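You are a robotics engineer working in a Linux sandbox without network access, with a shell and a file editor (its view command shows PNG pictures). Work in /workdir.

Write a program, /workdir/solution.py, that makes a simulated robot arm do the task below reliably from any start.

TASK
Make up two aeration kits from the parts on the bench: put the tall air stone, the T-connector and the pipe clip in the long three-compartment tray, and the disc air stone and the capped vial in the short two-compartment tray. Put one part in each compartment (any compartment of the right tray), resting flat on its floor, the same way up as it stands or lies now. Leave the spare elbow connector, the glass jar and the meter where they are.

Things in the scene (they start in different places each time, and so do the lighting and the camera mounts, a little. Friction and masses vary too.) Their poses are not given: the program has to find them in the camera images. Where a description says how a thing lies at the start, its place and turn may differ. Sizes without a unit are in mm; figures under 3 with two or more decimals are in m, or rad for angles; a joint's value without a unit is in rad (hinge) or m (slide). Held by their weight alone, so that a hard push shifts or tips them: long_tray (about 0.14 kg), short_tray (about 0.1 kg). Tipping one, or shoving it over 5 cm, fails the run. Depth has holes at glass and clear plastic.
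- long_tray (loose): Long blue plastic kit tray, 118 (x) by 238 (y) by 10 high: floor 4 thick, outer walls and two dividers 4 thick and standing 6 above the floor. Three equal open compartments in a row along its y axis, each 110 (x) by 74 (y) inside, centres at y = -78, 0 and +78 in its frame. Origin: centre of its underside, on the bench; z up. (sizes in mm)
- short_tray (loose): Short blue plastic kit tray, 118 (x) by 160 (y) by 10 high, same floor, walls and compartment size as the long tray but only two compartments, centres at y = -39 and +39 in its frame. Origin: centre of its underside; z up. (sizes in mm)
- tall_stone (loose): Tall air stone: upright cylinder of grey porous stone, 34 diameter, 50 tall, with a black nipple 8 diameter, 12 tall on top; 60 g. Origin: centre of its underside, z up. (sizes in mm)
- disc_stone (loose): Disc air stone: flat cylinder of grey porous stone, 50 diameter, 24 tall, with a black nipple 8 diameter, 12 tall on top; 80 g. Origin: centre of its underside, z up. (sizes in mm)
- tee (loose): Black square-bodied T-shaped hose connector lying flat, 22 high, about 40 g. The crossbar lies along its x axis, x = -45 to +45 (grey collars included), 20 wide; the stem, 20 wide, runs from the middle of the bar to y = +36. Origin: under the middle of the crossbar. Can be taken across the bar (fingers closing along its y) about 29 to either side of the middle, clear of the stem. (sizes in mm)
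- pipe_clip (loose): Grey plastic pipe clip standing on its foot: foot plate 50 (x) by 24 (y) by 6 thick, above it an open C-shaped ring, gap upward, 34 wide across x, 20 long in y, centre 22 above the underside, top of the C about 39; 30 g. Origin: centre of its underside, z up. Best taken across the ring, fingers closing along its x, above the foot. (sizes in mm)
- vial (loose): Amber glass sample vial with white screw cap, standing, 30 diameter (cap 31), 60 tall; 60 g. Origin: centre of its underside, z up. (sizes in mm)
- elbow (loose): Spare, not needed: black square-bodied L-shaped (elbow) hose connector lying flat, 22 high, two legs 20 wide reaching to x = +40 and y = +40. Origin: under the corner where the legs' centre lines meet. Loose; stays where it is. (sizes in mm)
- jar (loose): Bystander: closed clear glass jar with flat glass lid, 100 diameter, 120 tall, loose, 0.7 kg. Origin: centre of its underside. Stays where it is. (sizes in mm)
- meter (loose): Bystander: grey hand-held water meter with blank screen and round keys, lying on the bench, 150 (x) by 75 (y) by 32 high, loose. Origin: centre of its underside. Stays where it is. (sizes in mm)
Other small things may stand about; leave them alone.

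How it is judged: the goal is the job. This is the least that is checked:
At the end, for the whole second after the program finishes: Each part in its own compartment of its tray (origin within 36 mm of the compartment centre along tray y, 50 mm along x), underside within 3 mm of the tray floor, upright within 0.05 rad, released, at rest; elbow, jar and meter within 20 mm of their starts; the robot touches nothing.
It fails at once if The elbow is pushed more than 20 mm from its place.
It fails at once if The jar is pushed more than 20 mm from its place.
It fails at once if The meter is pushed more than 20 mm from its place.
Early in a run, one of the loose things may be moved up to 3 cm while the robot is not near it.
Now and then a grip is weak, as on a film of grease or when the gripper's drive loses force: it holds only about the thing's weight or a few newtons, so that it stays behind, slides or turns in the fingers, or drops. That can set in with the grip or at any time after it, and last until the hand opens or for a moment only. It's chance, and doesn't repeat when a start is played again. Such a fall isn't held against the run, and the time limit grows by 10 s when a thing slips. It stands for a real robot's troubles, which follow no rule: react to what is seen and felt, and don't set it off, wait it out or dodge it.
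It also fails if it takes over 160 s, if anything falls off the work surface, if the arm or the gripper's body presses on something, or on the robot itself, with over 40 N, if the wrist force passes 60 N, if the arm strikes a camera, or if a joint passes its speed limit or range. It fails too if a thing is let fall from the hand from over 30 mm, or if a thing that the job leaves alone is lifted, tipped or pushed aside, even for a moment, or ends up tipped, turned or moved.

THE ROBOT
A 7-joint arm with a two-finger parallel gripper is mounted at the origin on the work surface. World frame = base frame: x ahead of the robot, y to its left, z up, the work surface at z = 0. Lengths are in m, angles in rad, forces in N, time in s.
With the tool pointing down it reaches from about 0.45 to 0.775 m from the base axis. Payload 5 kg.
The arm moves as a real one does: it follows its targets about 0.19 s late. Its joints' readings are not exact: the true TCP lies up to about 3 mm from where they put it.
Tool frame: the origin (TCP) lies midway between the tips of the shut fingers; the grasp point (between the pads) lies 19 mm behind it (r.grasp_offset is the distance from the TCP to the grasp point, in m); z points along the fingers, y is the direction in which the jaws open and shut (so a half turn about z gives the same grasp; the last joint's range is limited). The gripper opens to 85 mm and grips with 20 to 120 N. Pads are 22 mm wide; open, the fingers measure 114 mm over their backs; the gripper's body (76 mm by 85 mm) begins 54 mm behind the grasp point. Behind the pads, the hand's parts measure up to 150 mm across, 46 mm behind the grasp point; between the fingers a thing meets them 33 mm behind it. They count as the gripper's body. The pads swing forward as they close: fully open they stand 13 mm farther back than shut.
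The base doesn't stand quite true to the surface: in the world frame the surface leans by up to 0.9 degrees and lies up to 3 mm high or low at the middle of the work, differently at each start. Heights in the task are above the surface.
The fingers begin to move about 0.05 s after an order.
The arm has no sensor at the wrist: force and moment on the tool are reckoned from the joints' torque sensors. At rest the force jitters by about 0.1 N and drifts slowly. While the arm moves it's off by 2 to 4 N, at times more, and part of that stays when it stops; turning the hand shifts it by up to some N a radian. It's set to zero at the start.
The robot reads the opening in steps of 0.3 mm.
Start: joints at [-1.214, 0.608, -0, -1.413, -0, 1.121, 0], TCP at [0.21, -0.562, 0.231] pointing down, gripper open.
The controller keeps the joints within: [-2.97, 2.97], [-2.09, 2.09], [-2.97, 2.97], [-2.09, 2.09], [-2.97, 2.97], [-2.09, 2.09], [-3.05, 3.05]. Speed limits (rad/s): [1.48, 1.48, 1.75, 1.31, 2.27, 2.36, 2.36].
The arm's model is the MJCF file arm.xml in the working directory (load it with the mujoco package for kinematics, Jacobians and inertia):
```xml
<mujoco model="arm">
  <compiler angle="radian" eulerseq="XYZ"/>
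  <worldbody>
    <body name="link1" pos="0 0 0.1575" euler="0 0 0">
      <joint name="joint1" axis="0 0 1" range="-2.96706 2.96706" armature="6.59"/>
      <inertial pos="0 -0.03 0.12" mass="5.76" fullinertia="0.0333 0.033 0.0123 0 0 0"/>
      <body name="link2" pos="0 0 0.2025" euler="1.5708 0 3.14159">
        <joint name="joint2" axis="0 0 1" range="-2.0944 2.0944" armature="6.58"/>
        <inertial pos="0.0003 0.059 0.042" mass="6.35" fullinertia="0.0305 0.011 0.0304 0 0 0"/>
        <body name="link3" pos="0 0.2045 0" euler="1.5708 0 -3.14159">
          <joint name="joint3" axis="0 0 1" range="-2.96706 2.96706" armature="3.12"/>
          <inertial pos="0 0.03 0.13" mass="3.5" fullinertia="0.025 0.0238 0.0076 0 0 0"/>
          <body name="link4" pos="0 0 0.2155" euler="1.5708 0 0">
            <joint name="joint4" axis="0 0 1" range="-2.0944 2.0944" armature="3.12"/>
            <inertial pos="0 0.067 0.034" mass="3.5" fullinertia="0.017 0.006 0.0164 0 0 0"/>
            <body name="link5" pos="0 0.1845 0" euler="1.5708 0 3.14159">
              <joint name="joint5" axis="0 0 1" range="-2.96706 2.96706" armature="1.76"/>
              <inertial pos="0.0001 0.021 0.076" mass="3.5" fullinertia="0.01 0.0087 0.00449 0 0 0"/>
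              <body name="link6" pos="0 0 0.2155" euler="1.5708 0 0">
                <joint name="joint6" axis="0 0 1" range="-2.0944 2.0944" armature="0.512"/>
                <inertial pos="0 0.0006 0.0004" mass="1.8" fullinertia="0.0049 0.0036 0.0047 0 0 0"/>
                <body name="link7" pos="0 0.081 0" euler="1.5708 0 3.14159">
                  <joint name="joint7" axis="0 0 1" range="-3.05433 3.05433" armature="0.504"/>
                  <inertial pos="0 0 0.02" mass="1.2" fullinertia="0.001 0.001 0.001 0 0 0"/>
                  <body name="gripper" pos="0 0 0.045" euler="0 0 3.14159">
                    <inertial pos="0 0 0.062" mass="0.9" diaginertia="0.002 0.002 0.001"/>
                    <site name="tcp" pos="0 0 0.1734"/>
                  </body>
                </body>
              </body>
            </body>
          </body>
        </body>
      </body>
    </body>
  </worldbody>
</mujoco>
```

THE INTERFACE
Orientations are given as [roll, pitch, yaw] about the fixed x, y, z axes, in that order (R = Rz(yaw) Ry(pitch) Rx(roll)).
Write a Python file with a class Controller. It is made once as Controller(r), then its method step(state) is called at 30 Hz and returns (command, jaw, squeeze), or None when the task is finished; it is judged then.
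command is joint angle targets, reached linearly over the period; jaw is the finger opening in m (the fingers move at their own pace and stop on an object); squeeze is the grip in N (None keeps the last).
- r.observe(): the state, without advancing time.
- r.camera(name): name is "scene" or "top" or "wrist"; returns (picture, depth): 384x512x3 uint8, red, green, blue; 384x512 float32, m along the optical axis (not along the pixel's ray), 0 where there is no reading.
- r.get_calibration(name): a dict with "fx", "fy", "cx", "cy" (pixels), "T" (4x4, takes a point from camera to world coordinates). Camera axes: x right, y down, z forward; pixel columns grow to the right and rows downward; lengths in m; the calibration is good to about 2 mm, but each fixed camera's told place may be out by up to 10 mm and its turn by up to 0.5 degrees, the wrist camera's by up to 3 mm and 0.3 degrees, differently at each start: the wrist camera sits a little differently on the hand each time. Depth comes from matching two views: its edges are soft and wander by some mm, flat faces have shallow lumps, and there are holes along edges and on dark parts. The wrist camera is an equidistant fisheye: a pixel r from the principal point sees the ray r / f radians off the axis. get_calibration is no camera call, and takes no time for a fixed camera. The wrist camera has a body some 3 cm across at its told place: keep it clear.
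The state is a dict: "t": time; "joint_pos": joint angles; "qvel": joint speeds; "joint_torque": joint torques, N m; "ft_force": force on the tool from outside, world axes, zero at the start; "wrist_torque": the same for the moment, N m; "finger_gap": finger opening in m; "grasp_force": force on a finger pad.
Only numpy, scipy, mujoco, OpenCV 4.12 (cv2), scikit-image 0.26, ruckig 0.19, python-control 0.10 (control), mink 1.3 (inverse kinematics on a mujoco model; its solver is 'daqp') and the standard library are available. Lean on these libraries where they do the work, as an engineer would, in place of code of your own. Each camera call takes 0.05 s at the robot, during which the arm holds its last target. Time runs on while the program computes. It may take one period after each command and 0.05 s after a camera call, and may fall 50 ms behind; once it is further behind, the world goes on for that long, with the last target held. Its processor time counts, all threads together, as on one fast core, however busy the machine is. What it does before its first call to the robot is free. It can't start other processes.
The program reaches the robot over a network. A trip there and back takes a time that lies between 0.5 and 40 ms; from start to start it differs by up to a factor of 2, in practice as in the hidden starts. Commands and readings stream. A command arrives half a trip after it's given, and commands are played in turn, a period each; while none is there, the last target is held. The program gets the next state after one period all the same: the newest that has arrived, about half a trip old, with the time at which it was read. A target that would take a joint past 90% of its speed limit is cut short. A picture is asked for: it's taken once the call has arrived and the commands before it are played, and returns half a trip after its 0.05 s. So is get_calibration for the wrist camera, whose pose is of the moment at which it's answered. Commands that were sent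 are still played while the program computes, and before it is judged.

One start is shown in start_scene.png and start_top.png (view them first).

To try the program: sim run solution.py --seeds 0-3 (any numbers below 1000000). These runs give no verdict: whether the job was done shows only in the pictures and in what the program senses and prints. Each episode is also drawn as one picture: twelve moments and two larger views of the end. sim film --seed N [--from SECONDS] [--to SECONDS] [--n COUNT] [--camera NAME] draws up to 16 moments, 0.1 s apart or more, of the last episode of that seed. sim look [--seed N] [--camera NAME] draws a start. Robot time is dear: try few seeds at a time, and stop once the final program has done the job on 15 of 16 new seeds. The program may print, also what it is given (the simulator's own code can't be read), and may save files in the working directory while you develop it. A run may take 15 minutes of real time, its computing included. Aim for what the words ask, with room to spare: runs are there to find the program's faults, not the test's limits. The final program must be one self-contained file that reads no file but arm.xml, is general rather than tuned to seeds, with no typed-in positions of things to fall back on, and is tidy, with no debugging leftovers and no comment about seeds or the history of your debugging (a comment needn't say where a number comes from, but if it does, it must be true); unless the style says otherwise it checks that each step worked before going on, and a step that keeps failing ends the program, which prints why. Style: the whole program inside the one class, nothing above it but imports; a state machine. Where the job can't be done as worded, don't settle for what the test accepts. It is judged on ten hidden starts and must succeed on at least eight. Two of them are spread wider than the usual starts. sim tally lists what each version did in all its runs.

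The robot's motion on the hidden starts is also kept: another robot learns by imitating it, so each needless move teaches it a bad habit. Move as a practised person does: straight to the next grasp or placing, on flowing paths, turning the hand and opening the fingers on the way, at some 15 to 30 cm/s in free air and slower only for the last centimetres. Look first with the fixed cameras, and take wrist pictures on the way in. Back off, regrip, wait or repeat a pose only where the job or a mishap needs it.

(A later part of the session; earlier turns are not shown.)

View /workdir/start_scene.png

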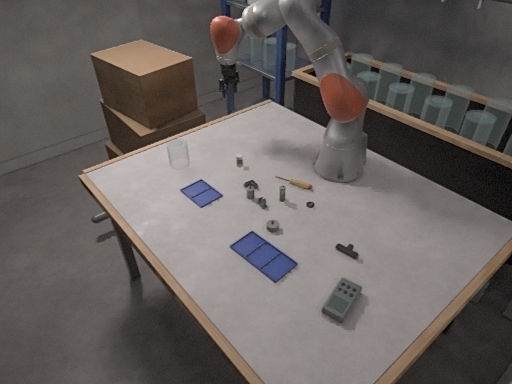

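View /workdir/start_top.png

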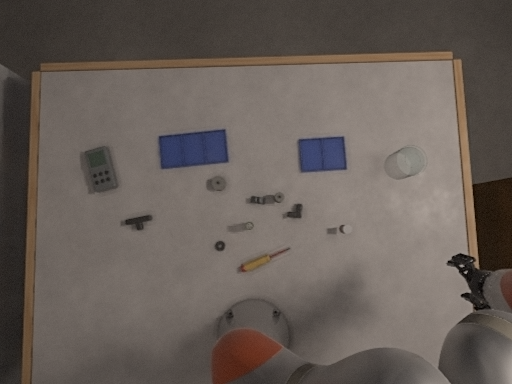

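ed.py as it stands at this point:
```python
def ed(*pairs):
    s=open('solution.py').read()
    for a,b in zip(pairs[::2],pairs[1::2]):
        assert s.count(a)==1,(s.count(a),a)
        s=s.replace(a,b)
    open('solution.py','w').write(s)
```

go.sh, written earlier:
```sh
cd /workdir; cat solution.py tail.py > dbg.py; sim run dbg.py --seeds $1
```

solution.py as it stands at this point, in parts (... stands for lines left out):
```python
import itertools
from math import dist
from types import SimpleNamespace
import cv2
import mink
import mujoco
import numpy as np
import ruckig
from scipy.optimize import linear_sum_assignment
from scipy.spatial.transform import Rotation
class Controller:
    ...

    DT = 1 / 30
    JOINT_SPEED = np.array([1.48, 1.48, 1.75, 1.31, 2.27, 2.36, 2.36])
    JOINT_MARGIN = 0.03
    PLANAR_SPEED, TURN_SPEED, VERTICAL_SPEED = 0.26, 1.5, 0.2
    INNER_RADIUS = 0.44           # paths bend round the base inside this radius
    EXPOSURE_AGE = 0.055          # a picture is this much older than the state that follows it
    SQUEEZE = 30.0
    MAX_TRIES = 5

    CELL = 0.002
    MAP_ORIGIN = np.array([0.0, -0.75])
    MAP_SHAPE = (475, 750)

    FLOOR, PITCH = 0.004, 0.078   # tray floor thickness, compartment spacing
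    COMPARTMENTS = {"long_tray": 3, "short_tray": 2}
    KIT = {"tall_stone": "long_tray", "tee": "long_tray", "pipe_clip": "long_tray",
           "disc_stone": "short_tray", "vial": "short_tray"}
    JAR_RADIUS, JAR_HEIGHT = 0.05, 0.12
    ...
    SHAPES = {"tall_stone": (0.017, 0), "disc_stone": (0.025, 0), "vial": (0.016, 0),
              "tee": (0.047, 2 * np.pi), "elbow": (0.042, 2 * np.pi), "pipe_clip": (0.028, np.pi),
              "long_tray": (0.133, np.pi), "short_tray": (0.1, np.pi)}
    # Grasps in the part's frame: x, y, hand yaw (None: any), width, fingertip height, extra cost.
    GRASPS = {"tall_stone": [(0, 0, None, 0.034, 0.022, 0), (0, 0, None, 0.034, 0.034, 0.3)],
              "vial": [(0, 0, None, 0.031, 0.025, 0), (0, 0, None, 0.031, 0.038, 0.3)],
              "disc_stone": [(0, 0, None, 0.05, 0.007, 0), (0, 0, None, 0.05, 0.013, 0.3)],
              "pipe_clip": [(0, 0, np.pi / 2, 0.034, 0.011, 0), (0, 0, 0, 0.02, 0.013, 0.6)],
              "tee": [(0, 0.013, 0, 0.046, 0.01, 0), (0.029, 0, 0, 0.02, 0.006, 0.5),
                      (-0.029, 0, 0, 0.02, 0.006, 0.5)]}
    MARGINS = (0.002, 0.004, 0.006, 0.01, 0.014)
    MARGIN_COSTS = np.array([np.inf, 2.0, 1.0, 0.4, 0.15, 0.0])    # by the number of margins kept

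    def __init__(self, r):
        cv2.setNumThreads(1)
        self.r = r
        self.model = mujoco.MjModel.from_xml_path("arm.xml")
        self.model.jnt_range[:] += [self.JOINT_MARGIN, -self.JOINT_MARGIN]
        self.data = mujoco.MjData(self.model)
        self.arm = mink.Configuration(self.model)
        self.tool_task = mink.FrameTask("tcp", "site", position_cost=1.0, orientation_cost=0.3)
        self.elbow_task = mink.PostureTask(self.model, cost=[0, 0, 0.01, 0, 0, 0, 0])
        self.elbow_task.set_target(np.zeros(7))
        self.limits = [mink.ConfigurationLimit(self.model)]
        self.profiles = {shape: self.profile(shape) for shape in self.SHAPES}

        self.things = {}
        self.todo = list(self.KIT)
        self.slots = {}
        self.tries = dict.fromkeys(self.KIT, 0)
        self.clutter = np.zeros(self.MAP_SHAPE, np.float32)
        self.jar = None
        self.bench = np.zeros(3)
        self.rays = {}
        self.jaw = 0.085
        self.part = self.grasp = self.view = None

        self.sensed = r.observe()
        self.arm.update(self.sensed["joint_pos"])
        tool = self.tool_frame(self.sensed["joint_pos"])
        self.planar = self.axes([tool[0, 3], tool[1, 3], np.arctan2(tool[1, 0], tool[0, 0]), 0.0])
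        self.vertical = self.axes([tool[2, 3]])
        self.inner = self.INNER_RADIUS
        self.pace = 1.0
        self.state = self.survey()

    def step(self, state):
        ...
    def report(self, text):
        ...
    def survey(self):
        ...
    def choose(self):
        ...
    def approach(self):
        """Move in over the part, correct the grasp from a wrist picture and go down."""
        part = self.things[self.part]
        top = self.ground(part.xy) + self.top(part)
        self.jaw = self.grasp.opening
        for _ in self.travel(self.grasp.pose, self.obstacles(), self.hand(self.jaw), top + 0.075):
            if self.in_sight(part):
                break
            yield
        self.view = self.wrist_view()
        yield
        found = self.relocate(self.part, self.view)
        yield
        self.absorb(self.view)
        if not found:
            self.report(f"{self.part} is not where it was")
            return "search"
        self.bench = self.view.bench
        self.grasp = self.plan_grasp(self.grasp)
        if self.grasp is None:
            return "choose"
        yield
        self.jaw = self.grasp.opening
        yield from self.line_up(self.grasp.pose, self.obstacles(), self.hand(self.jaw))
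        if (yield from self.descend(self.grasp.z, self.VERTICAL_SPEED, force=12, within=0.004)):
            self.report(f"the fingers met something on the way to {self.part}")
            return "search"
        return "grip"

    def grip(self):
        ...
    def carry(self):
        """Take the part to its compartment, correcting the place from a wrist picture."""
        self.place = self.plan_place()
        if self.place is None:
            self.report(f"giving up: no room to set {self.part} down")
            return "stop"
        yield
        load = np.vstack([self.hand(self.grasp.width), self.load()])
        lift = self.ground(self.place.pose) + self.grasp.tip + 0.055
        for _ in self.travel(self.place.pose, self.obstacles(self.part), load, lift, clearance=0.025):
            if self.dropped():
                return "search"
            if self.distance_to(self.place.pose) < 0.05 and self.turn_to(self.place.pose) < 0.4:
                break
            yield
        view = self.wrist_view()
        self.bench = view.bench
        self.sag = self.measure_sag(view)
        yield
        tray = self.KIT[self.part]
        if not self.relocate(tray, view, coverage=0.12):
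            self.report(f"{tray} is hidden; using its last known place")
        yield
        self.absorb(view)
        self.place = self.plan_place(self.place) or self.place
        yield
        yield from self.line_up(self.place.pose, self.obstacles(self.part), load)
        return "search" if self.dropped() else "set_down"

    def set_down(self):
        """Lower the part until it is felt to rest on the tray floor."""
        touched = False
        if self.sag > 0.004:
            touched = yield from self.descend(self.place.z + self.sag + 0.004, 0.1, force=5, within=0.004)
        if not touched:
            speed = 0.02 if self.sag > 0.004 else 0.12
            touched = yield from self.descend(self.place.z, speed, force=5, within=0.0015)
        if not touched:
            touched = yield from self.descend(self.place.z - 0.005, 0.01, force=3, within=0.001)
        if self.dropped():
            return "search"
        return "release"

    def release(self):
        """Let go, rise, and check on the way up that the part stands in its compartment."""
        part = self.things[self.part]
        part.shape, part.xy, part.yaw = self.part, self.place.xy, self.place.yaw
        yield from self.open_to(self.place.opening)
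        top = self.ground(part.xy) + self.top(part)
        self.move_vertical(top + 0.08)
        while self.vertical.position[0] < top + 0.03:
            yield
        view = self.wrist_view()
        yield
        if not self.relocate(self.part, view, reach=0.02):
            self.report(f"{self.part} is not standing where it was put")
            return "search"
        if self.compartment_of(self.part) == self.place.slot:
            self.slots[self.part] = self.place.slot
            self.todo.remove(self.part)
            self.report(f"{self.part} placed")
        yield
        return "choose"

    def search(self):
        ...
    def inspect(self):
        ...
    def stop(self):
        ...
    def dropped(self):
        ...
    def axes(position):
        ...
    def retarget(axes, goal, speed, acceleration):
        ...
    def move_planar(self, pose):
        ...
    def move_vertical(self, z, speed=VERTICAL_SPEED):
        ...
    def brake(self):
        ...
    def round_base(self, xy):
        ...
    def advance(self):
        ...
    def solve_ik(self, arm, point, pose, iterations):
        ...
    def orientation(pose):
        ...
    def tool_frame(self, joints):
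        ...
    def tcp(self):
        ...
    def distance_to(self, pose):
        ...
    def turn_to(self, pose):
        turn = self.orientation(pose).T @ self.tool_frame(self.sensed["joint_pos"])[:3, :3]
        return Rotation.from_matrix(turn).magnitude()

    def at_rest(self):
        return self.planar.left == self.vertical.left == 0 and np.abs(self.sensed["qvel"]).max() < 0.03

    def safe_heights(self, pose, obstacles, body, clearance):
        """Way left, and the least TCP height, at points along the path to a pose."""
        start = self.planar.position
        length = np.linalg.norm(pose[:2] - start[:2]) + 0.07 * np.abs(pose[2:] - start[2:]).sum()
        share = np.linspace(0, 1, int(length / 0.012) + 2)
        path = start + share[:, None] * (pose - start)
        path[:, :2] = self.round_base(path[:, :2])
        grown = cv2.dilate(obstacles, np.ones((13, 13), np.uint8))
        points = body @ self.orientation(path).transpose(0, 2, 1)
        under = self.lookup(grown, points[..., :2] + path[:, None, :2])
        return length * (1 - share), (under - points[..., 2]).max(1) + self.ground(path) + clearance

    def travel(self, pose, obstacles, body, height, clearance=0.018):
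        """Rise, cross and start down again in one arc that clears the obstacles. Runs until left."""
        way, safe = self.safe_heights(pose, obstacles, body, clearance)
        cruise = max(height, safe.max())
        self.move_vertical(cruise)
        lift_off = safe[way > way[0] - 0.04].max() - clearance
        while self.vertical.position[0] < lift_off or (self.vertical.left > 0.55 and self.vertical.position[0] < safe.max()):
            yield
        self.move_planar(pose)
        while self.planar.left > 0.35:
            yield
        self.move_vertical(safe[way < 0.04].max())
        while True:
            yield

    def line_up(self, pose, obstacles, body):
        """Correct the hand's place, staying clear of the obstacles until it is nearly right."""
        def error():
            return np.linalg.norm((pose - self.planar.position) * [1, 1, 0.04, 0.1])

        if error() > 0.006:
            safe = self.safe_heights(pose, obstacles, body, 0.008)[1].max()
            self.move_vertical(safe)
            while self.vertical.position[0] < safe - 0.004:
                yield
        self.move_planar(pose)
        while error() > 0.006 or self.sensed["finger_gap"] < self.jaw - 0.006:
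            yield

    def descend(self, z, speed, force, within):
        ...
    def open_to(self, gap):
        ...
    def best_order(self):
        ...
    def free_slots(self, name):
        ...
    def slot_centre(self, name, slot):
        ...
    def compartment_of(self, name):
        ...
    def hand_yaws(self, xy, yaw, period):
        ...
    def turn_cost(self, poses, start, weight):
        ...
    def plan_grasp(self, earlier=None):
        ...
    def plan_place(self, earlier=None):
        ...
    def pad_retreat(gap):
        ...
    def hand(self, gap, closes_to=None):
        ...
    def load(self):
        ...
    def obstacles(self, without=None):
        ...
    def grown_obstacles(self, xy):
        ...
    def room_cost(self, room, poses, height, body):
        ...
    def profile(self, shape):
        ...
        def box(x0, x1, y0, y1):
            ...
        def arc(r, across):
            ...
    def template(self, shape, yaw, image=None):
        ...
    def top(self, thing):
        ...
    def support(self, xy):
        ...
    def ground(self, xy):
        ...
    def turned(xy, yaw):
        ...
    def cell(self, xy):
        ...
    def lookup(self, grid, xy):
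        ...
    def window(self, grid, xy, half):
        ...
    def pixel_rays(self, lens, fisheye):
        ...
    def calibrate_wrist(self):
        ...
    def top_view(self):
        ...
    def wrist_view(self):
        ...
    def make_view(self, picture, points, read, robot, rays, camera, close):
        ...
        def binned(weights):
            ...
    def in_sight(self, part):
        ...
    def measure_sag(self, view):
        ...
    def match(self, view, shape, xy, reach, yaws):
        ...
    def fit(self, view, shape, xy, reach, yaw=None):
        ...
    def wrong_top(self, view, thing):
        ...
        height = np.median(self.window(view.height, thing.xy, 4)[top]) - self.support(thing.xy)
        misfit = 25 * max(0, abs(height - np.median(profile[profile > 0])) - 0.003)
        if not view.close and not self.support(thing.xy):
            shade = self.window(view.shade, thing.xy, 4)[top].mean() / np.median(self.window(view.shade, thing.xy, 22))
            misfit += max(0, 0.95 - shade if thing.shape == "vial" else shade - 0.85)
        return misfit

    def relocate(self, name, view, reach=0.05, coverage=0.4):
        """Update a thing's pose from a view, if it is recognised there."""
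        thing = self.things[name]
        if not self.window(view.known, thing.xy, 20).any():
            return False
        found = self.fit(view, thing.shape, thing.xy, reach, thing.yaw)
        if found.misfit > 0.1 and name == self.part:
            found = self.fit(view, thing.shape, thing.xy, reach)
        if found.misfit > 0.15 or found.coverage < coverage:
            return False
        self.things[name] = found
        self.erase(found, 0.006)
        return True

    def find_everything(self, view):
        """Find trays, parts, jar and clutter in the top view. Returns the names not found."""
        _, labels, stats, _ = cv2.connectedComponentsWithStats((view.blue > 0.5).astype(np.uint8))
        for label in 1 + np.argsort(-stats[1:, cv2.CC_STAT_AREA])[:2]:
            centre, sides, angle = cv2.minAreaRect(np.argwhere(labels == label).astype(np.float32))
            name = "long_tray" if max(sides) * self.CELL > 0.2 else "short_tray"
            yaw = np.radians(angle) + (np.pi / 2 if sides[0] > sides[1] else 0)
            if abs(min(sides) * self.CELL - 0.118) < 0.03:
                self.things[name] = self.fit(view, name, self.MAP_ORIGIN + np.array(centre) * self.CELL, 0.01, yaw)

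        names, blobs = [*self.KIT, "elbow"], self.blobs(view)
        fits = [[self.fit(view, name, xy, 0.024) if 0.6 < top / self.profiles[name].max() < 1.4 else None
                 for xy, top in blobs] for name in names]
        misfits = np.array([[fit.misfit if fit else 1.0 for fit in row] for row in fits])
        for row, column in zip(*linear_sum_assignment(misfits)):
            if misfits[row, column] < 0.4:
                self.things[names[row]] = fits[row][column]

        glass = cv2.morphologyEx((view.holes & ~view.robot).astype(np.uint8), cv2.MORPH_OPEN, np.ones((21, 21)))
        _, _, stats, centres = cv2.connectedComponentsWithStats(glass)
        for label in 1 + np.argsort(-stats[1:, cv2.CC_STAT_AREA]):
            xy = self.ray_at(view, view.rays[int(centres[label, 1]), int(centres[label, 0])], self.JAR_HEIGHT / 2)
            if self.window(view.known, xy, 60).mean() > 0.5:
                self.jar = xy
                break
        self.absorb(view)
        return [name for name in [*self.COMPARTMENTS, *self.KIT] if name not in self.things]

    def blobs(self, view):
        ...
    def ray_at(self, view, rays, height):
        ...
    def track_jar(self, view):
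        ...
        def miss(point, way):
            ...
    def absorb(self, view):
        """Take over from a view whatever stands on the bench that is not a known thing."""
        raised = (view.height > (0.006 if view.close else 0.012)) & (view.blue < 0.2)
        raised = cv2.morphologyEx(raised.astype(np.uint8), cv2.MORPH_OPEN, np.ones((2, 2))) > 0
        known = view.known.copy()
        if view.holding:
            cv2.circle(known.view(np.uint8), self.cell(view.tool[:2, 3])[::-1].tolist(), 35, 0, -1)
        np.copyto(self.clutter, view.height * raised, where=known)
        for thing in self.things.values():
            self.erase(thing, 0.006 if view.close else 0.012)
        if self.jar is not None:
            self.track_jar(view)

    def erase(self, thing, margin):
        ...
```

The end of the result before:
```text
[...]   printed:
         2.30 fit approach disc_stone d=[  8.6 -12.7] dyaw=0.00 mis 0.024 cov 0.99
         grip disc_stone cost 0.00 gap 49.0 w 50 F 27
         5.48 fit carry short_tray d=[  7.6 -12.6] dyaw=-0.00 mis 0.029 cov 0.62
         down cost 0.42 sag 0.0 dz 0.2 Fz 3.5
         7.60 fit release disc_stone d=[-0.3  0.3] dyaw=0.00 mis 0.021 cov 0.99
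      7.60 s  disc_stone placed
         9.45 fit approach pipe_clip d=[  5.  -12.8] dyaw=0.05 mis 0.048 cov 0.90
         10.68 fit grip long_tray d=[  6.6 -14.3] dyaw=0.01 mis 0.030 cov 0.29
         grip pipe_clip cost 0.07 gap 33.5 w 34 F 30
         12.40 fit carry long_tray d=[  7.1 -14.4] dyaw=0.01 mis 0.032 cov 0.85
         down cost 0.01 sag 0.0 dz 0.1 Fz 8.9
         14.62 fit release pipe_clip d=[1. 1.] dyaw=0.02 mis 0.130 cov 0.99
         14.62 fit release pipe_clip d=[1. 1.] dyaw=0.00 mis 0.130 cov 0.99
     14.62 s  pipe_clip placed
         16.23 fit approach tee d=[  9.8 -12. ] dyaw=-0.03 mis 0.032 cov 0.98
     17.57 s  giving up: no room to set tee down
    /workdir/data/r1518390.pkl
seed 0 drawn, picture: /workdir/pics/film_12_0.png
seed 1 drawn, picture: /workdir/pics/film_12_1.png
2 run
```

```bash
cd /workdir; cat > rp.py <<'E'
import pickle,sys,numpy as np,cv2
from solution import Controller
np.set_printoptions(precision=4,suppress=True,linewidth=150)
def replay(f,until=1e9,cls=Controller):
    log,cams,ev=pickle.load(open(f,'rb'));it=iter(cams)
    class R:
        def observe(s): k,o=next(it);assert k=='obs',k;return o
        def camera(s,n): k,o=next(it);assert k==n,k;return o
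        def get_calibration(s,n): k,o=next(it);return o
    c=cls(R())
    for l in log:
        if l['st']['t']>until or c.step(l['st']) is None: break
    return c
def col(o): return cv2.applyColorMap(np.clip(o/.08*255,0,255).astype('u1'),cv2.COLORMAP_TURBO)[420:100:-1,::-1]
E
cat > pl.py <<'E'
import pickle,sys,numpy as np
import matplotlib;matplotlib.use('agg');import matplotlib.pyplot as plt
log,cams,ev=pickle.load(open(sys.argv[1],'rb'))
t=np.array([l['st']['t'] for l in log]);P=np.array([l['tcp'] for l in log]);C=np.array([l['cmd'] for l in log])
f,a=plt.subplots(6,1,figsize=(20,14),sharex=True)
a[0].plot(t,P[:,2],t,C[:,4],'--');V=np.diff(P,axis=0)/(np.diff(t)[:,None]+1e-9)
a[1].plot(t[1:],np.linalg.norm(V,axis=1),'k',t[1:],np.linalg.norm(V[:,:2],axis=1),t[1:],V[:,2]);a[2].plot(t,C[:,2:4])
a[3].plot(t,[l['st']['ft_force'] for l in log]);a[4].plot(t,[l['st']['finger_gap']*1000 for l in log],t,[l['st']['grasp_force'] for l in log]);a[5].plot(t,[min(l['cpu'],.2) for l in log])
for i in range(1,len(log)):
    if log[i]['name']!=log[i-1]['name']:
        a[0].text(t[i],.14,log[i]['name'],rotation=90)
        for x in a:x.axvline(t[i],c='.8')
if len(sys.argv)>2:a[0].set_xlim(float(sys.argv[2]),float(sys.argv[3]))
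plt.tight_layout();plt.savefig('p.png')
E
python pl.py data/r1518390.pkl
python - <<'E'
from rp import *
c=replay('data/r1518390.pkl');print(c.grasp,c.intended,c.slots)
cv2.imwrite('a.png',cv2.resize(np.vstack([col(c.obstacles('tee')),col(c.view.height)]),None,fx=2,fy=2))
E
```

View /workdir/p.png

View /workdir/a.png

```text
  7.60 s  disc_stone placed
 14.62 s  pipe_clip placed
 17.57 s  giving up: no room to set tee down
namespace(cost=np.float64(1.0754323665795997), pose=array([0.47  , 0.4057, 2.6723, 0.    ]), z=np.float64(0.0070360109420401174), width=0.02, opening=0.041999999999999996, tip=np.float64(0.005981049481384603), offset=array([0.029, 0.   ]), yaw=np.float64(0.0), gap=0.01932) {'tall_stone': 2, 'tee': 2, 'vial': 0} {'disc_stone': 1, 'pipe_clip': 1}
```

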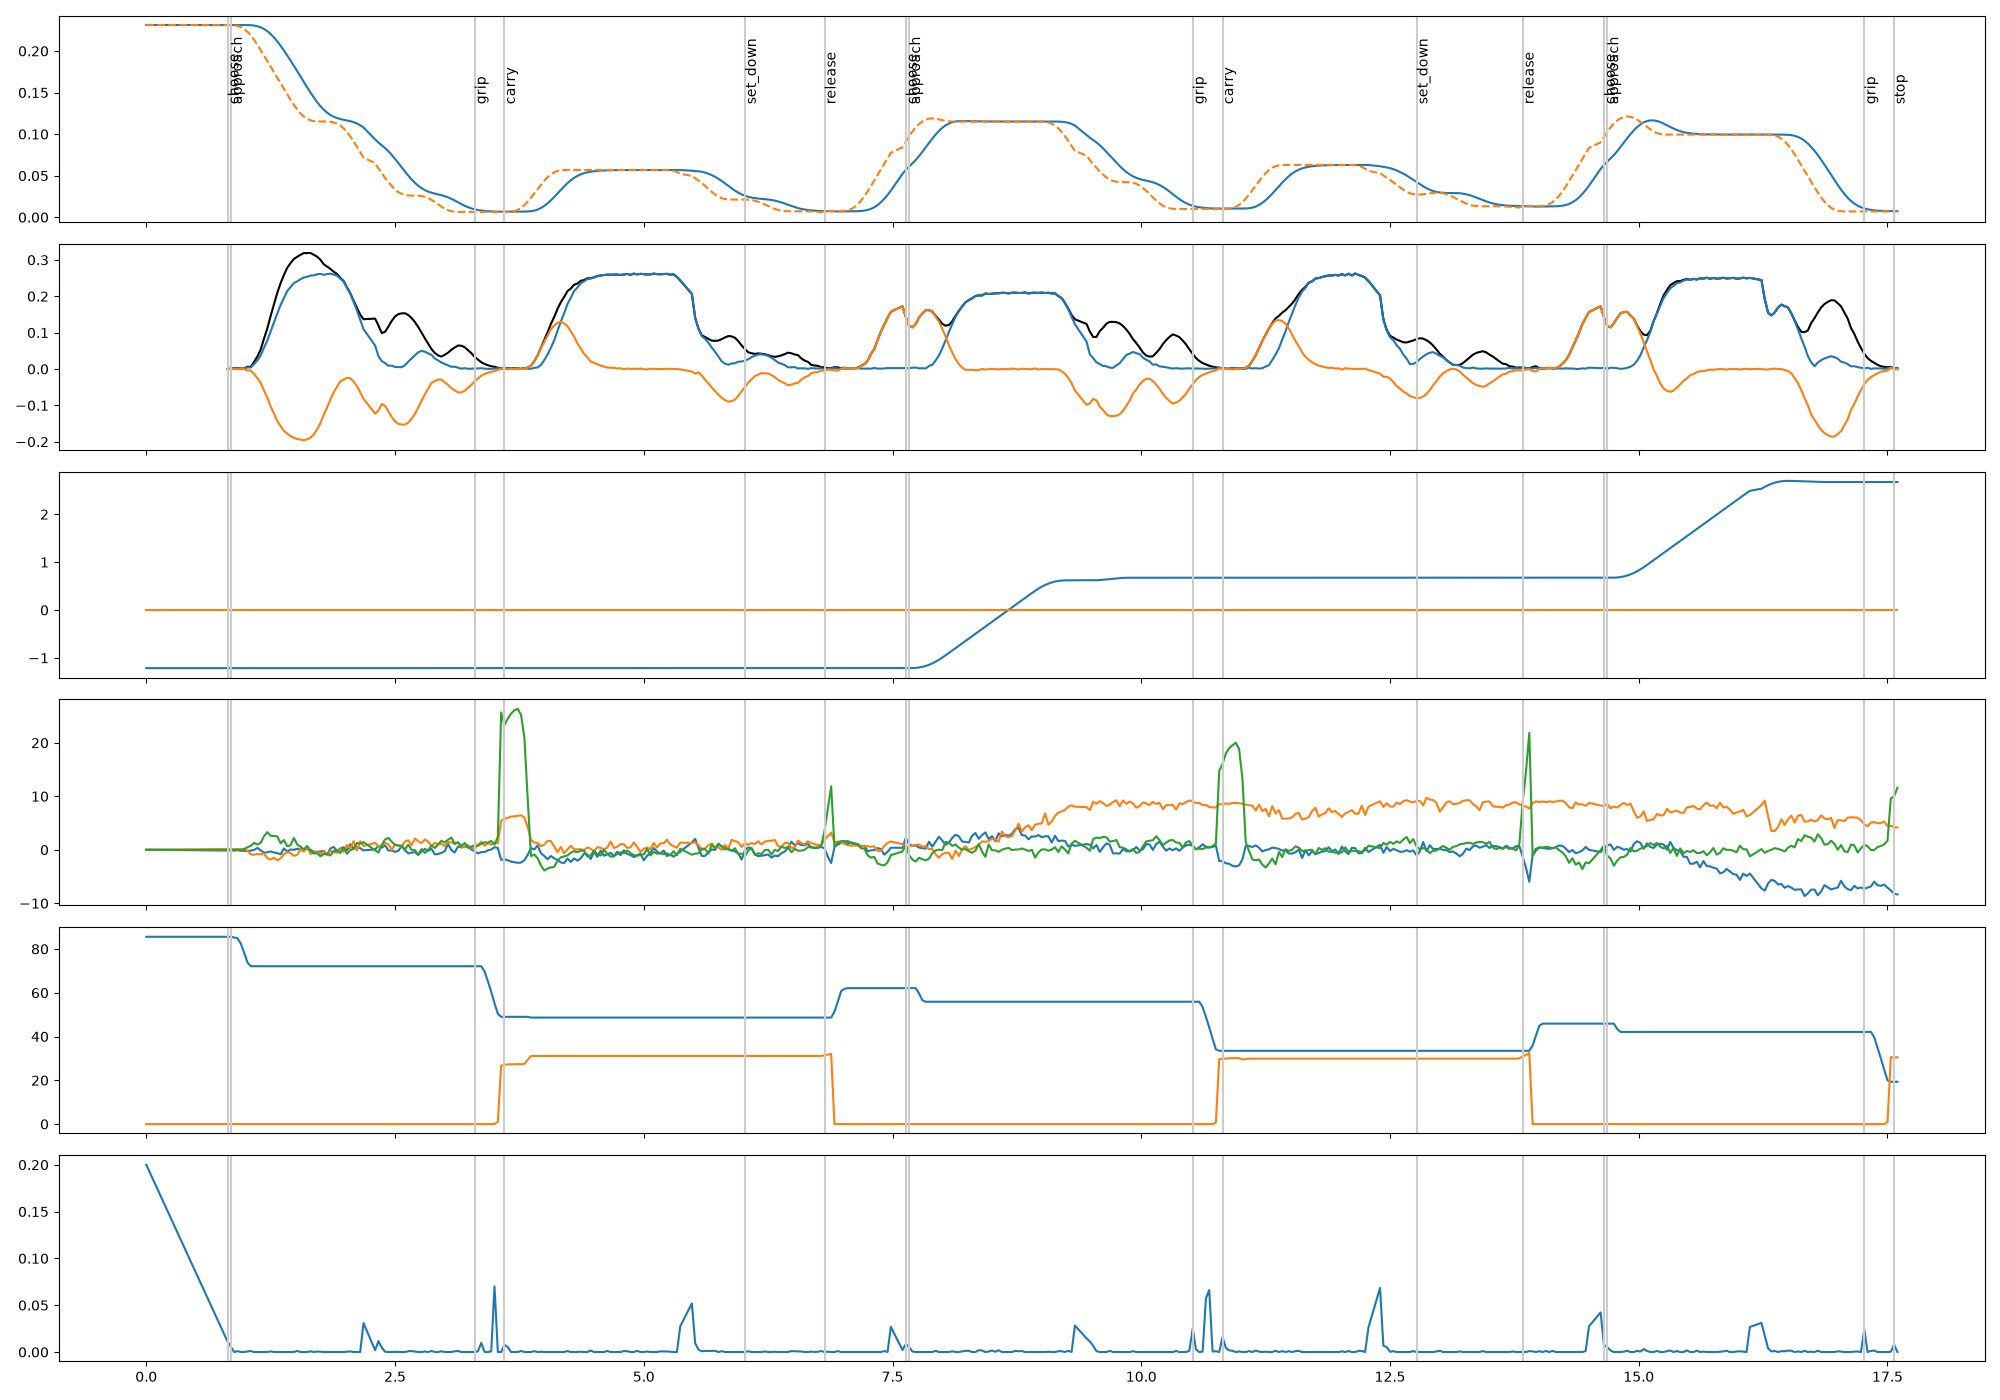

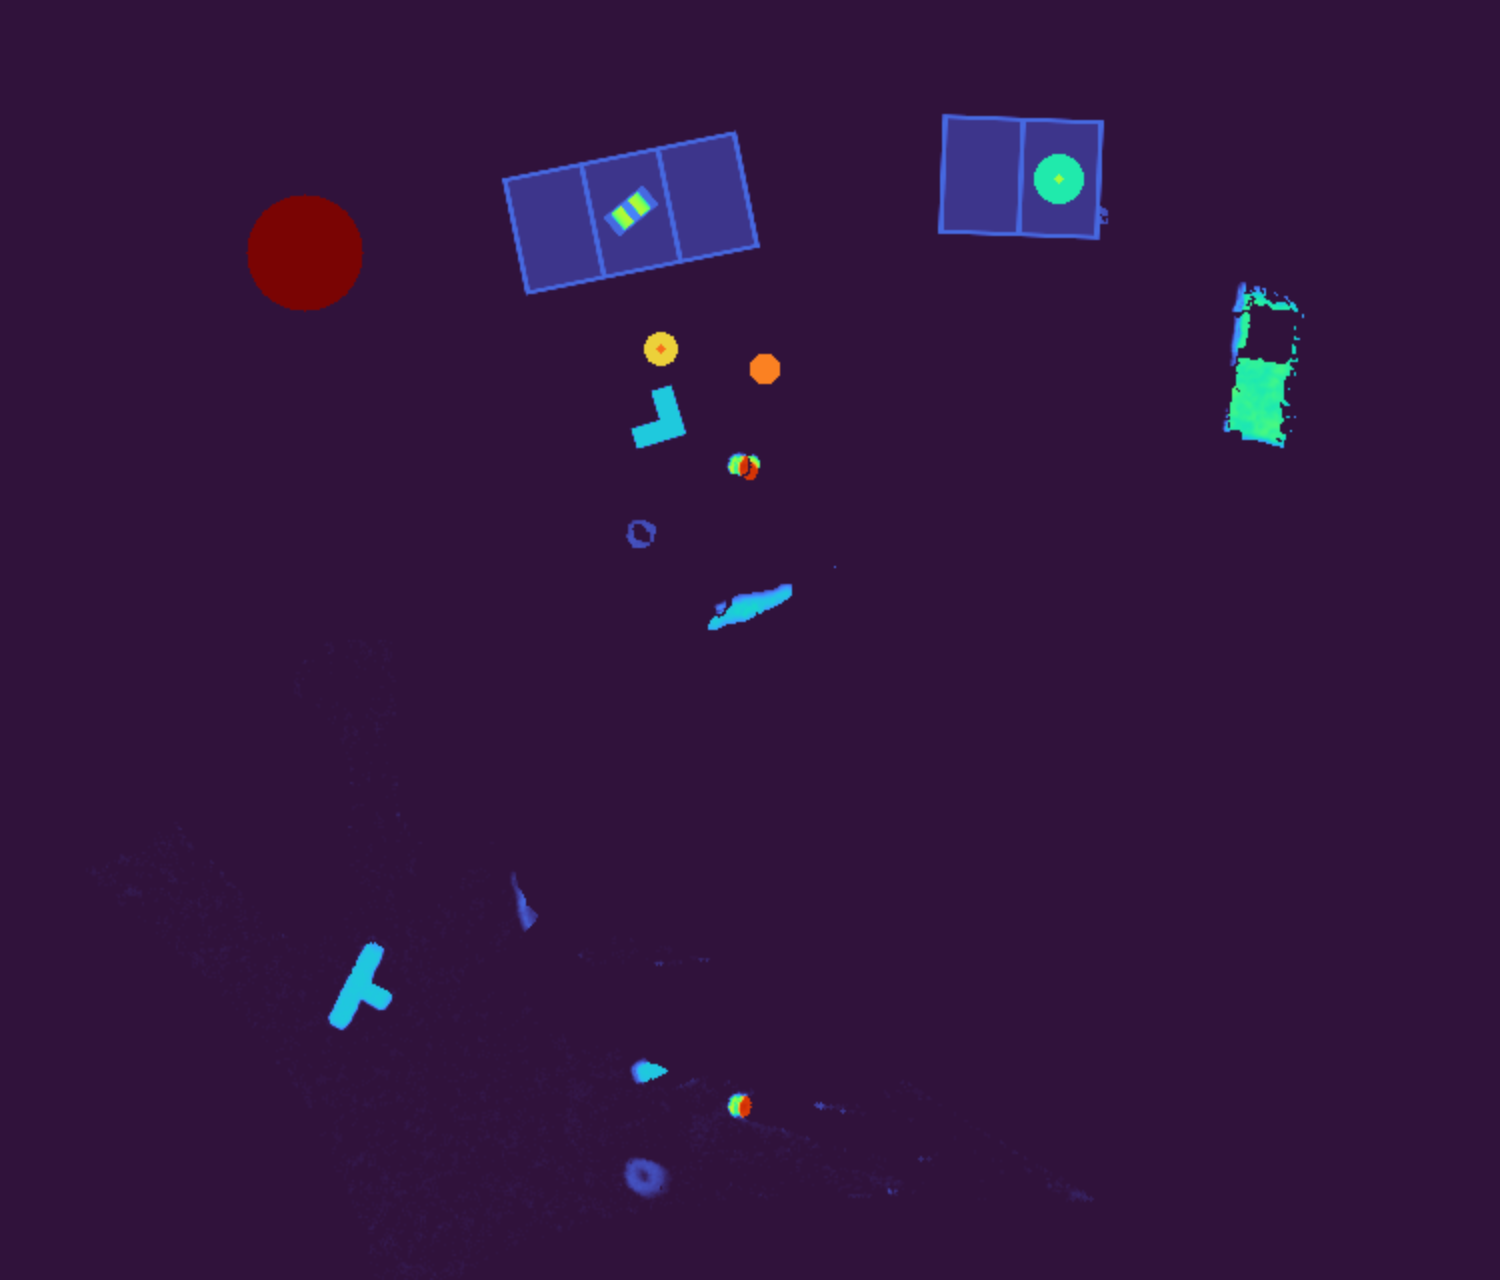

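```bash
cd /workdir; python - <<'E'
from ed import ed
ed('SQUEEZE = 30.0','SQUEEZE = 24.0',
'''(0.029, 0, 0, 0.02, 0.006, 0.5),
                      (-0.029, 0, 0, 0.02, 0.006, 0.5)]''','''(0.029, 0, 0, 0.02, 0.01, 0.5),
                      (-0.029, 0, 0, 0.02, 0.01, 0.5)]''',
'''        yield
        self.absorb(self.view)
''','''        if found and not self.registered:
            self.register(self.things[self.part].xy - part.xy)
        yield
        self.absorb(self.view)
''',
'''        self.jar = None
''','''        self.jar = None
        self.registered = False
''',
'''    def find_everything(''','''    def register(self, shift):
        """Move what the top camera found by its error, as measured on the first part."""
        self.registered = True
        if np.linalg.norm(shift) < 0.022:    # more than that means that the part itself has moved
            for name, thing in self.things.items():
                if name != self.part:
                    thing.xy = thing.xy + shift
            self.clutter = np.roll(self.clutter, np.rint(shift / self.CELL).astype(int), (0, 1))
            if self.jar is not None:
                self.jar = self.jar + shift

    def find_everything(''',
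'force=12, within=0.004','force=12, within=0.0025',
'''force=5, within=0.0015)
        if not touched:
            touched = yield from self.descend(self.place.z - 0.005, 0.01, force=3, within=0.001)
        if self.dropped():
            return "search"
        return "release"''','''force=4, within=0.0008)
        return "search" if self.dropped() else "release"''',
'touched = yield from self.descend(self.place.z, speed','yield from self.descend(self.place.z, speed',
'''    def safe_heights(self, pose, obstacles, body, clearance):
        """Way left, and the least TCP height, at points along the path to a pose."""''',
'''    def safe_heights(self, pose, obstacles, body, berth):
        """Way left, and the TCP height that just clears all within berth, at points along the path to a pose."""''',
'np.ones((13, 13), np.uint8))\n','np.ones((2 * round(berth / self.CELL) + 1,) * 2, np.uint8))\n',
' + self.ground(path) + clearance',' + self.ground(path)',
'''        way, safe = self.safe_heights(pose, obstacles, body, clearance)
        cruise = max(height, safe.max())
        self.move_vertical(cruise)
        lift_off = safe[way > way[0] - 0.04].max() - clearance
        while self.vertical.position[0] < lift_off or (self.vertical.left > 0.55 and self.vertical.position[0] < safe.max()):
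            yield
        self.move_planar(pose)
        while self.planar.left > 0.35:
            yield
        self.move_vertical(safe[way < 0.04].max())
''','''        way, safe = self.safe_heights(pose, obstacles, body, 0.012)
        wide = self.safe_heights(pose, obstacles, body, 0.036)[1].max()    # a thing may have been moved
        cruise = max(height, wide + clearance)
        lift_off = safe[way > way[0] - 0.04].max()
        if self.vertical.position[0] < cruise:
            self.move_vertical(cruise)
        while self.vertical.position[0] < (wide if self.vertical.left > 0.55 else lift_off):
            yield
        self.move_planar(pose)
        if self.vertical.position[0] > cruise:
            glide = (self.vertical.position[0] - cruise) / max(self.planar.left - 0.2, 0.1)
            self.move_vertical(cruise, np.clip(glide, 0.01, self.VERTICAL_SPEED))
        while self.planar.left > 0.35:
            yield
        self.move_vertical(safe[way < 0.04].max() + clearance)
''',
'self.safe_heights(pose, obstacles, body, 0.008)[1].max()','self.safe_heights(pose, obstacles, body, 0.01)[1].max() + 0.008',
'''        self.move_vertical(top + 0.08)
        while self.vertical.position[0] < top + 0.03:''','''        self.move_vertical(max(top + 0.045, 0.1))
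        while self.vertical.position[0] < top + 0.01:''',
'self.relocate(self.part, view, reach=0.02)','self.relocate(self.part, view, reach=0.02, misfit=0.25)',
'reach=0.05, coverage=0.4):','reach=0.05, coverage=0.4, misfit=0.15):','found.misfit > 0.15 or','found.misfit > misfit or',
'''        np.copyto(self.clutter, view.height * raised, where=known)
''','''        np.copyto(self.clutter, view.height * raised, where=known)
        if not view.close:    # depth from afar has holes along the edges
            self.clutter = cv2.dilate(self.clutter, np.ones((3, 3)))
''','0.006 if view.close else 0.012)\n        if self.jar','0.006 if view.close else 0.016)\n        if self.jar',
'''            self.report(f"giving up: no room to set {self.part} down")''','''            self.report(f"giving up: no room to set {self.part} down")''')
E
bash go.sh 0-3
```

```text
seed 0: ran (27.72 s, 0.42 s of it while the program computed)
  peaks (forces smoothed over 0.04 s; joint_speed as a share of its limit): {'wrist_N': 27.47, 'joint_speed': 0.73}
  printed:
         2.31 fit approach disc_stone d=[-6.  -1.4] dyaw=0.00 mis 0.017 cov 0.98
         grip disc_stone cost 0.01 gap 49.0 w 50 F 22
         6.62 fit carry short_tray d=[-1.9  0.2] dyaw=-0.02 mis 0.031 cov 0.32
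         down cost 0.50 sag 2.3 dz 1.3 Fz 17.3
         8.28 fit release disc_stone d=[-0.3  1.2] dyaw=0.00 mis 0.027 cov 0.99
      8.28 s  disc_stone placed
         9.39 fit approach vial d=[-2.1  1.2] dyaw=0.00 mis 0.039 cov 0.98
         10.36 fit grip short_tray d=[2.1 1.9] dyaw=0.01 mis 0.017 cov 0.90
         grip vial cost 0.13 gap 30.0 w 31 F 24
         11.57 fit carry short_tray d=[-2.5 -0. ] dyaw=0.00 mis 0.022 cov 0.82
         down cost 0.12 sag 0.2 dz 0.8 Fz 9.9
         13.19 fit release vial d=[-1.1  2.2] dyaw=0.00 mis 0.115 cov 0.98
         13.19 fit release vial d=[-1.1  2.2] dyaw=0.00 mis 0.115 cov 0.98
     13.19 s  vial placed
         15.44 fit approach tall_stone d=[2.  8.2] dyaw=0.00 mis 0.033 cov 0.98
         16.61 fit grip long_tray d=[4.  3.5] dyaw=0.02 mis 0.030 cov 0.56
         grip tall_stone cost 0.03 gap 33.1 w 34 F 23
         18.36 fit carry long_tray d=[1.5 1.7] dyaw=0.00 mis 0.028 cov 0.66
         down cost 0.03 sag 1.3 dz 0.8 Fz 11.4
         20.01 fit release tall_stone d=[ 0.3 -0.1] dyaw=0.00 mis 0.051 cov 0.98
     20.01 s  tall_stone placed
         21.49 fit approach pipe_clip d=[-1.3 -2.3] dyaw=0.01 mis 0.068 cov 0.98
         22.43 fit grip long_tray d=[ 1.4 -0.9] dyaw=0.00 mis 0.027 cov 0.35
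         grip pipe_clip cost 0.01 gap 33.5 w 34 F 24
         24.18 fit carry long_tray d=[-0.7 -1. ] dyaw=0.00 mis 0.017 cov 0.87
         down cost 0.16 sag 0.8 dz 0.7 Fz 7.4
         25.86 fit release pipe_clip d=[-0.8  0.1] dyaw=0.02 mis 0.065 cov 0.99
     25.86 s  pipe_clip placed
     25.93 s  giving up: no room to grasp tee
    /workdir/data/r1534961.pkl
seed 1: ran (32.39 s, 0.4 s of it while the program computed)
  peaks (forces smoothed over 0.04 s; joint_speed as a share of its limit): {'wrist_N': 39.42, 'joint_speed': 0.69}
  printed:
         2.21 fit approach disc_stone d=[  8.5 -12.7] dyaw=0.00 mis 0.021 cov 0.98
         grip disc_stone cost 0.00 gap 49.3 w 50 F 22
         5.39 fit carry short_tray d=[-1.3 -0. ] dyaw=-0.00 mis 0.032 cov 0.51
         down cost 0.42 sag 0.0 dz 0.6 Fz -0.1
         6.97 fit release disc_stone d=[-0.4  0.4] dyaw=0.00 mis 0.033 cov 0.99
      6.97 s  disc_stone placed
         8.82 fit approach pipe_clip d=[-4.2  0.5] dyaw=-0.01 mis 0.054 cov 0.93
         9.79 fit grip long_tray d=[-2.  -1.6] dyaw=0.01 mis 0.031 cov 0.32
         grip pipe_clip cost 0.03 gap 33.8 w 34 F 22
         11.51 fit carry long_tray d=[-1.7 -1.9] dyaw=0.01 mis 0.024 cov 0.87
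         down cost 0.01 sag 0.0 dz 0.8 Fz 1.8
         13.16 fit release pipe_clip d=[1.3 1.2] dyaw=0.14 mis 0.156 cov 0.99
         13.16 fit release pipe_clip d=[1.2 1.2] dyaw=0.00 mis 0.155 cov 0.99
     13.16 s  pipe_clip placed
         14.84 fit approach tee d=[-0.8  1.6] dyaw=-0.02 mis 0.036 cov 0.95
         16.04 fit grip long_tray d=[1.2 0.4] dyaw=0.00 mis 0.029 cov 0.47
         grip tee cost 1.57 gap 19.3 w 20 F 26
         18.09 fit carry long_tray d=[ 1.3 -1.8] dyaw=-0.00 mis 0.028 cov 0.83
         down cost 0.00 sag 0.0 dz 4.0 Fz 5.8
         19.88 fit release tee d=[ 0.2 -0.1] dyaw=0.01 mis 0.082 cov 0.98
     19.88 s  tee placed
         21.06 fit approach tall_stone d=[0.6 0.6] dyaw=0.00 mis 0.037 cov 0.99
         22.02 fit grip long_tray d=[-0.3  2.2] dyaw=-0.00 mis 0.034 cov 0.74
         grip tall_stone cost 0.00 gap 33.1 w 34 F 23
         23.40 fit carry long_tray d=[-2.2  0.1] dyaw=-0.00 mis 0.043 cov 0.81
         down cost 0.00 sag 0.0 dz 0.7 Fz 0.9
         25.04 fit release tall_stone d=[-0.3 -0.2] dyaw=0.00 mis 0.043 cov 0.99
     25.04 s  tall_stone placed
         26.35 fit approach vial d=[-1.1 -0. ] dyaw=0.00 mis 0.036 cov 0.96
         27.28 fit grip short_tray d=[1.7 1.4] dyaw=0.01 mis 0.042 cov 0.50
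         grip vial cost 0.00 gap 30.0 w 31 F 24
         29.16 fit carry short_tray d=[-2.4  0.2] dyaw=0.00 mis 0.034 cov 0.76
         down cost 0.01 sag 0.0 dz 4.0 Fz 21.3
         30.53 fit release vial d=[-2.1 -0.6] dyaw=0.00 mis 0.125 cov 0.98
         30.53 fit release vial d=[-2.1 -0.6] dyaw=0.00 mis 0.125 cov 0.98
     30.53 s  vial placed
     31.07 s  both kits are complete
    /workdir/data/r1536035.pkl
seed 2: stopped at 12.99 s: the force at the wrist passed 60 N (12.99 s, 0.37 s of it while the program computed)
  peaks (forces smoothed over 0.04 s; joint_speed as a share of its limit): {'wrist_N': 90.63, 'joint_speed': 0.62}
  printed:
         3.47 fit approach disc_stone d=[-10.5   1.3] dyaw=0.00 mis 0.022 cov 0.98
         5.00 fit grip short_tray d=[ 1.4 -3.5] dyaw=0.00 mis 0.037 cov 0.37
         grip disc_stone cost 0.01 gap 49.3 w 50 F 21
         6.78 fit carry short_tray d=[ 1.  -3.7] dyaw=0.00 mis 0.031 cov 0.85
         down cost 0.43 sag 0.0 dz 0.7 Fz 0.6
         8.33 fit release disc_stone d=[-0.2 -1.3] dyaw=-1.57 mis 0.033 cov 0.99
      8.33 s  disc_stone placed
         9.57 fit approach tee d=[ 0.7 -1.6] dyaw=0.01 mis 0.046 cov 0.97
         10.44 fit grip long_tray d=[ 6.5 -1.9] dyaw=0.02 mis 0.047 cov 0.18
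         grip tee cost 0.07 gap 43.5 w 46 F 24
         12.25 fit carry long_tray d=[ 2.8 -2.7] dyaw=0.01 mis 0.034 cov 0.92
         down cost 0.01 sag 0.0 dz -3.2 Fz 64.0
seed 3: ran (33.44 s, 0.29 s of it while the program computed)
  peaks (forces smoothed over 0.04 s; joint_speed as a share of its limit): {'wrist_N': 18.64, 'joint_speed': 0.74}
  printed:
         2.32 fit approach pipe_clip d=[0.1 7.5] dyaw=0.07 mis 0.058 cov 0.94
         3.38 fit grip long_tray d=[-0.9 -1.2] dyaw=-0.04 mis 0.078 cov 0.19
         grip pipe_clip cost 0.06 gap 33.5 w 34 F 24
         6.70 fit carry long_tray d=[ 0.9 -1.6] dyaw=-0.00 mis 0.028 cov 0.60
         down cost 0.09 sag 0.0 dz 0.6 Fz 0.2
         8.38 fit release pipe_clip d=[-0.5 -0.5] dyaw=0.05 mis 0.067 cov 0.99
      8.38 s  pipe_clip placed
         9.76 fit approach disc_stone d=[-0.5  1. ] dyaw=0.00 mis 0.024 cov 0.98
         grip disc_stone cost 0.10 gap 49.0 w 50 F 22
         13.14 fit carry short_tray d=[ 1.3 -0.8] dyaw=0.00 mis 0.025 cov 0.87
         down cost 0.45 sag 0.1 dz 0.7 Fz -1.3
         14.79 fit release disc_stone d=[-0.6  0.7] dyaw=0.26 mis 0.030 cov 0.98
     14.79 s  disc_stone placed
         15.78 fit approach vial d=[-1.8 -0.6] dyaw=0.00 mis 0.077 cov 0.97
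         16.91 fit grip short_tray d=[-0.3  0.6] dyaw=0.00 mis 0.022 cov 0.86
         grip vial cost 0.04 gap 30.0 w 31 F 24
         18.22 fit carry short_tray d=[-1.2  0.6] dyaw=-0.01 mis 0.051 cov 0.56
         down cost 0.04 sag 0.0 dz 0.7 Fz -1.0
         19.80 fit release vial d=[0.2 0.6] dyaw=0.00 mis 0.071 cov 0.99
     19.80 s  vial placed
         21.58 fit approach tee d=[ 0.4 -0.7] dyaw=0.01 mis 0.036 cov 0.97
         22.38 fit grip long_tray d=[-1.  -0.6] dyaw=-0.00 mis 0.056 cov 0.13
         grip tee cost 0.02 gap 43.5 w 46 F 23
         24.26 fit carry long_tray d=[-2.7 -1.1] dyaw=0.00 mis 0.026 cov 0.85
         down cost 0.00 sag 0.0 dz 0.7 Fz -0.2
         25.74 fit release tee d=[-0.   0.1] dyaw=0.00 mis 0.038 cov 0.97
     25.74 s  tee placed
         27.12 fit approach tall_stone d=[ 0.9 -0.2] dyaw=0.00 mis 0.048 cov 0.99
         27.98 fit grip long_tray d=[2.4 1.8] dyaw=-0.00 mis 0.042 cov 0.52
         grip tall_stone cost 0.00 gap 33.1 w 34 F 23
         29.97 fit carry long_tray d=[ 1.8 -0.1] dyaw=-0.00 mis 0.039 cov 0.78
         down cost 0.01 sag 0.2 dz 0.8 Fz 8.1
         31.62 fit release tall_stone d=[-0.6  0. ] dyaw=0.00 mis 0.045 cov 0.97
     31.62 s  tall_stone placed
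     32.12 s  both kits are complete
    /workdir/data/r1536178.pkl
seed 0 drawn, picture: /workdir/pics/film_16_0.png
seed 1 drawn, picture: /workdir/pics/film_16_1.png
seed 2 drawn, picture: /workdir/pics/film_16_2.png
seed 3 drawn, picture: /workdir/pics/film_16_3.png
4 run
```

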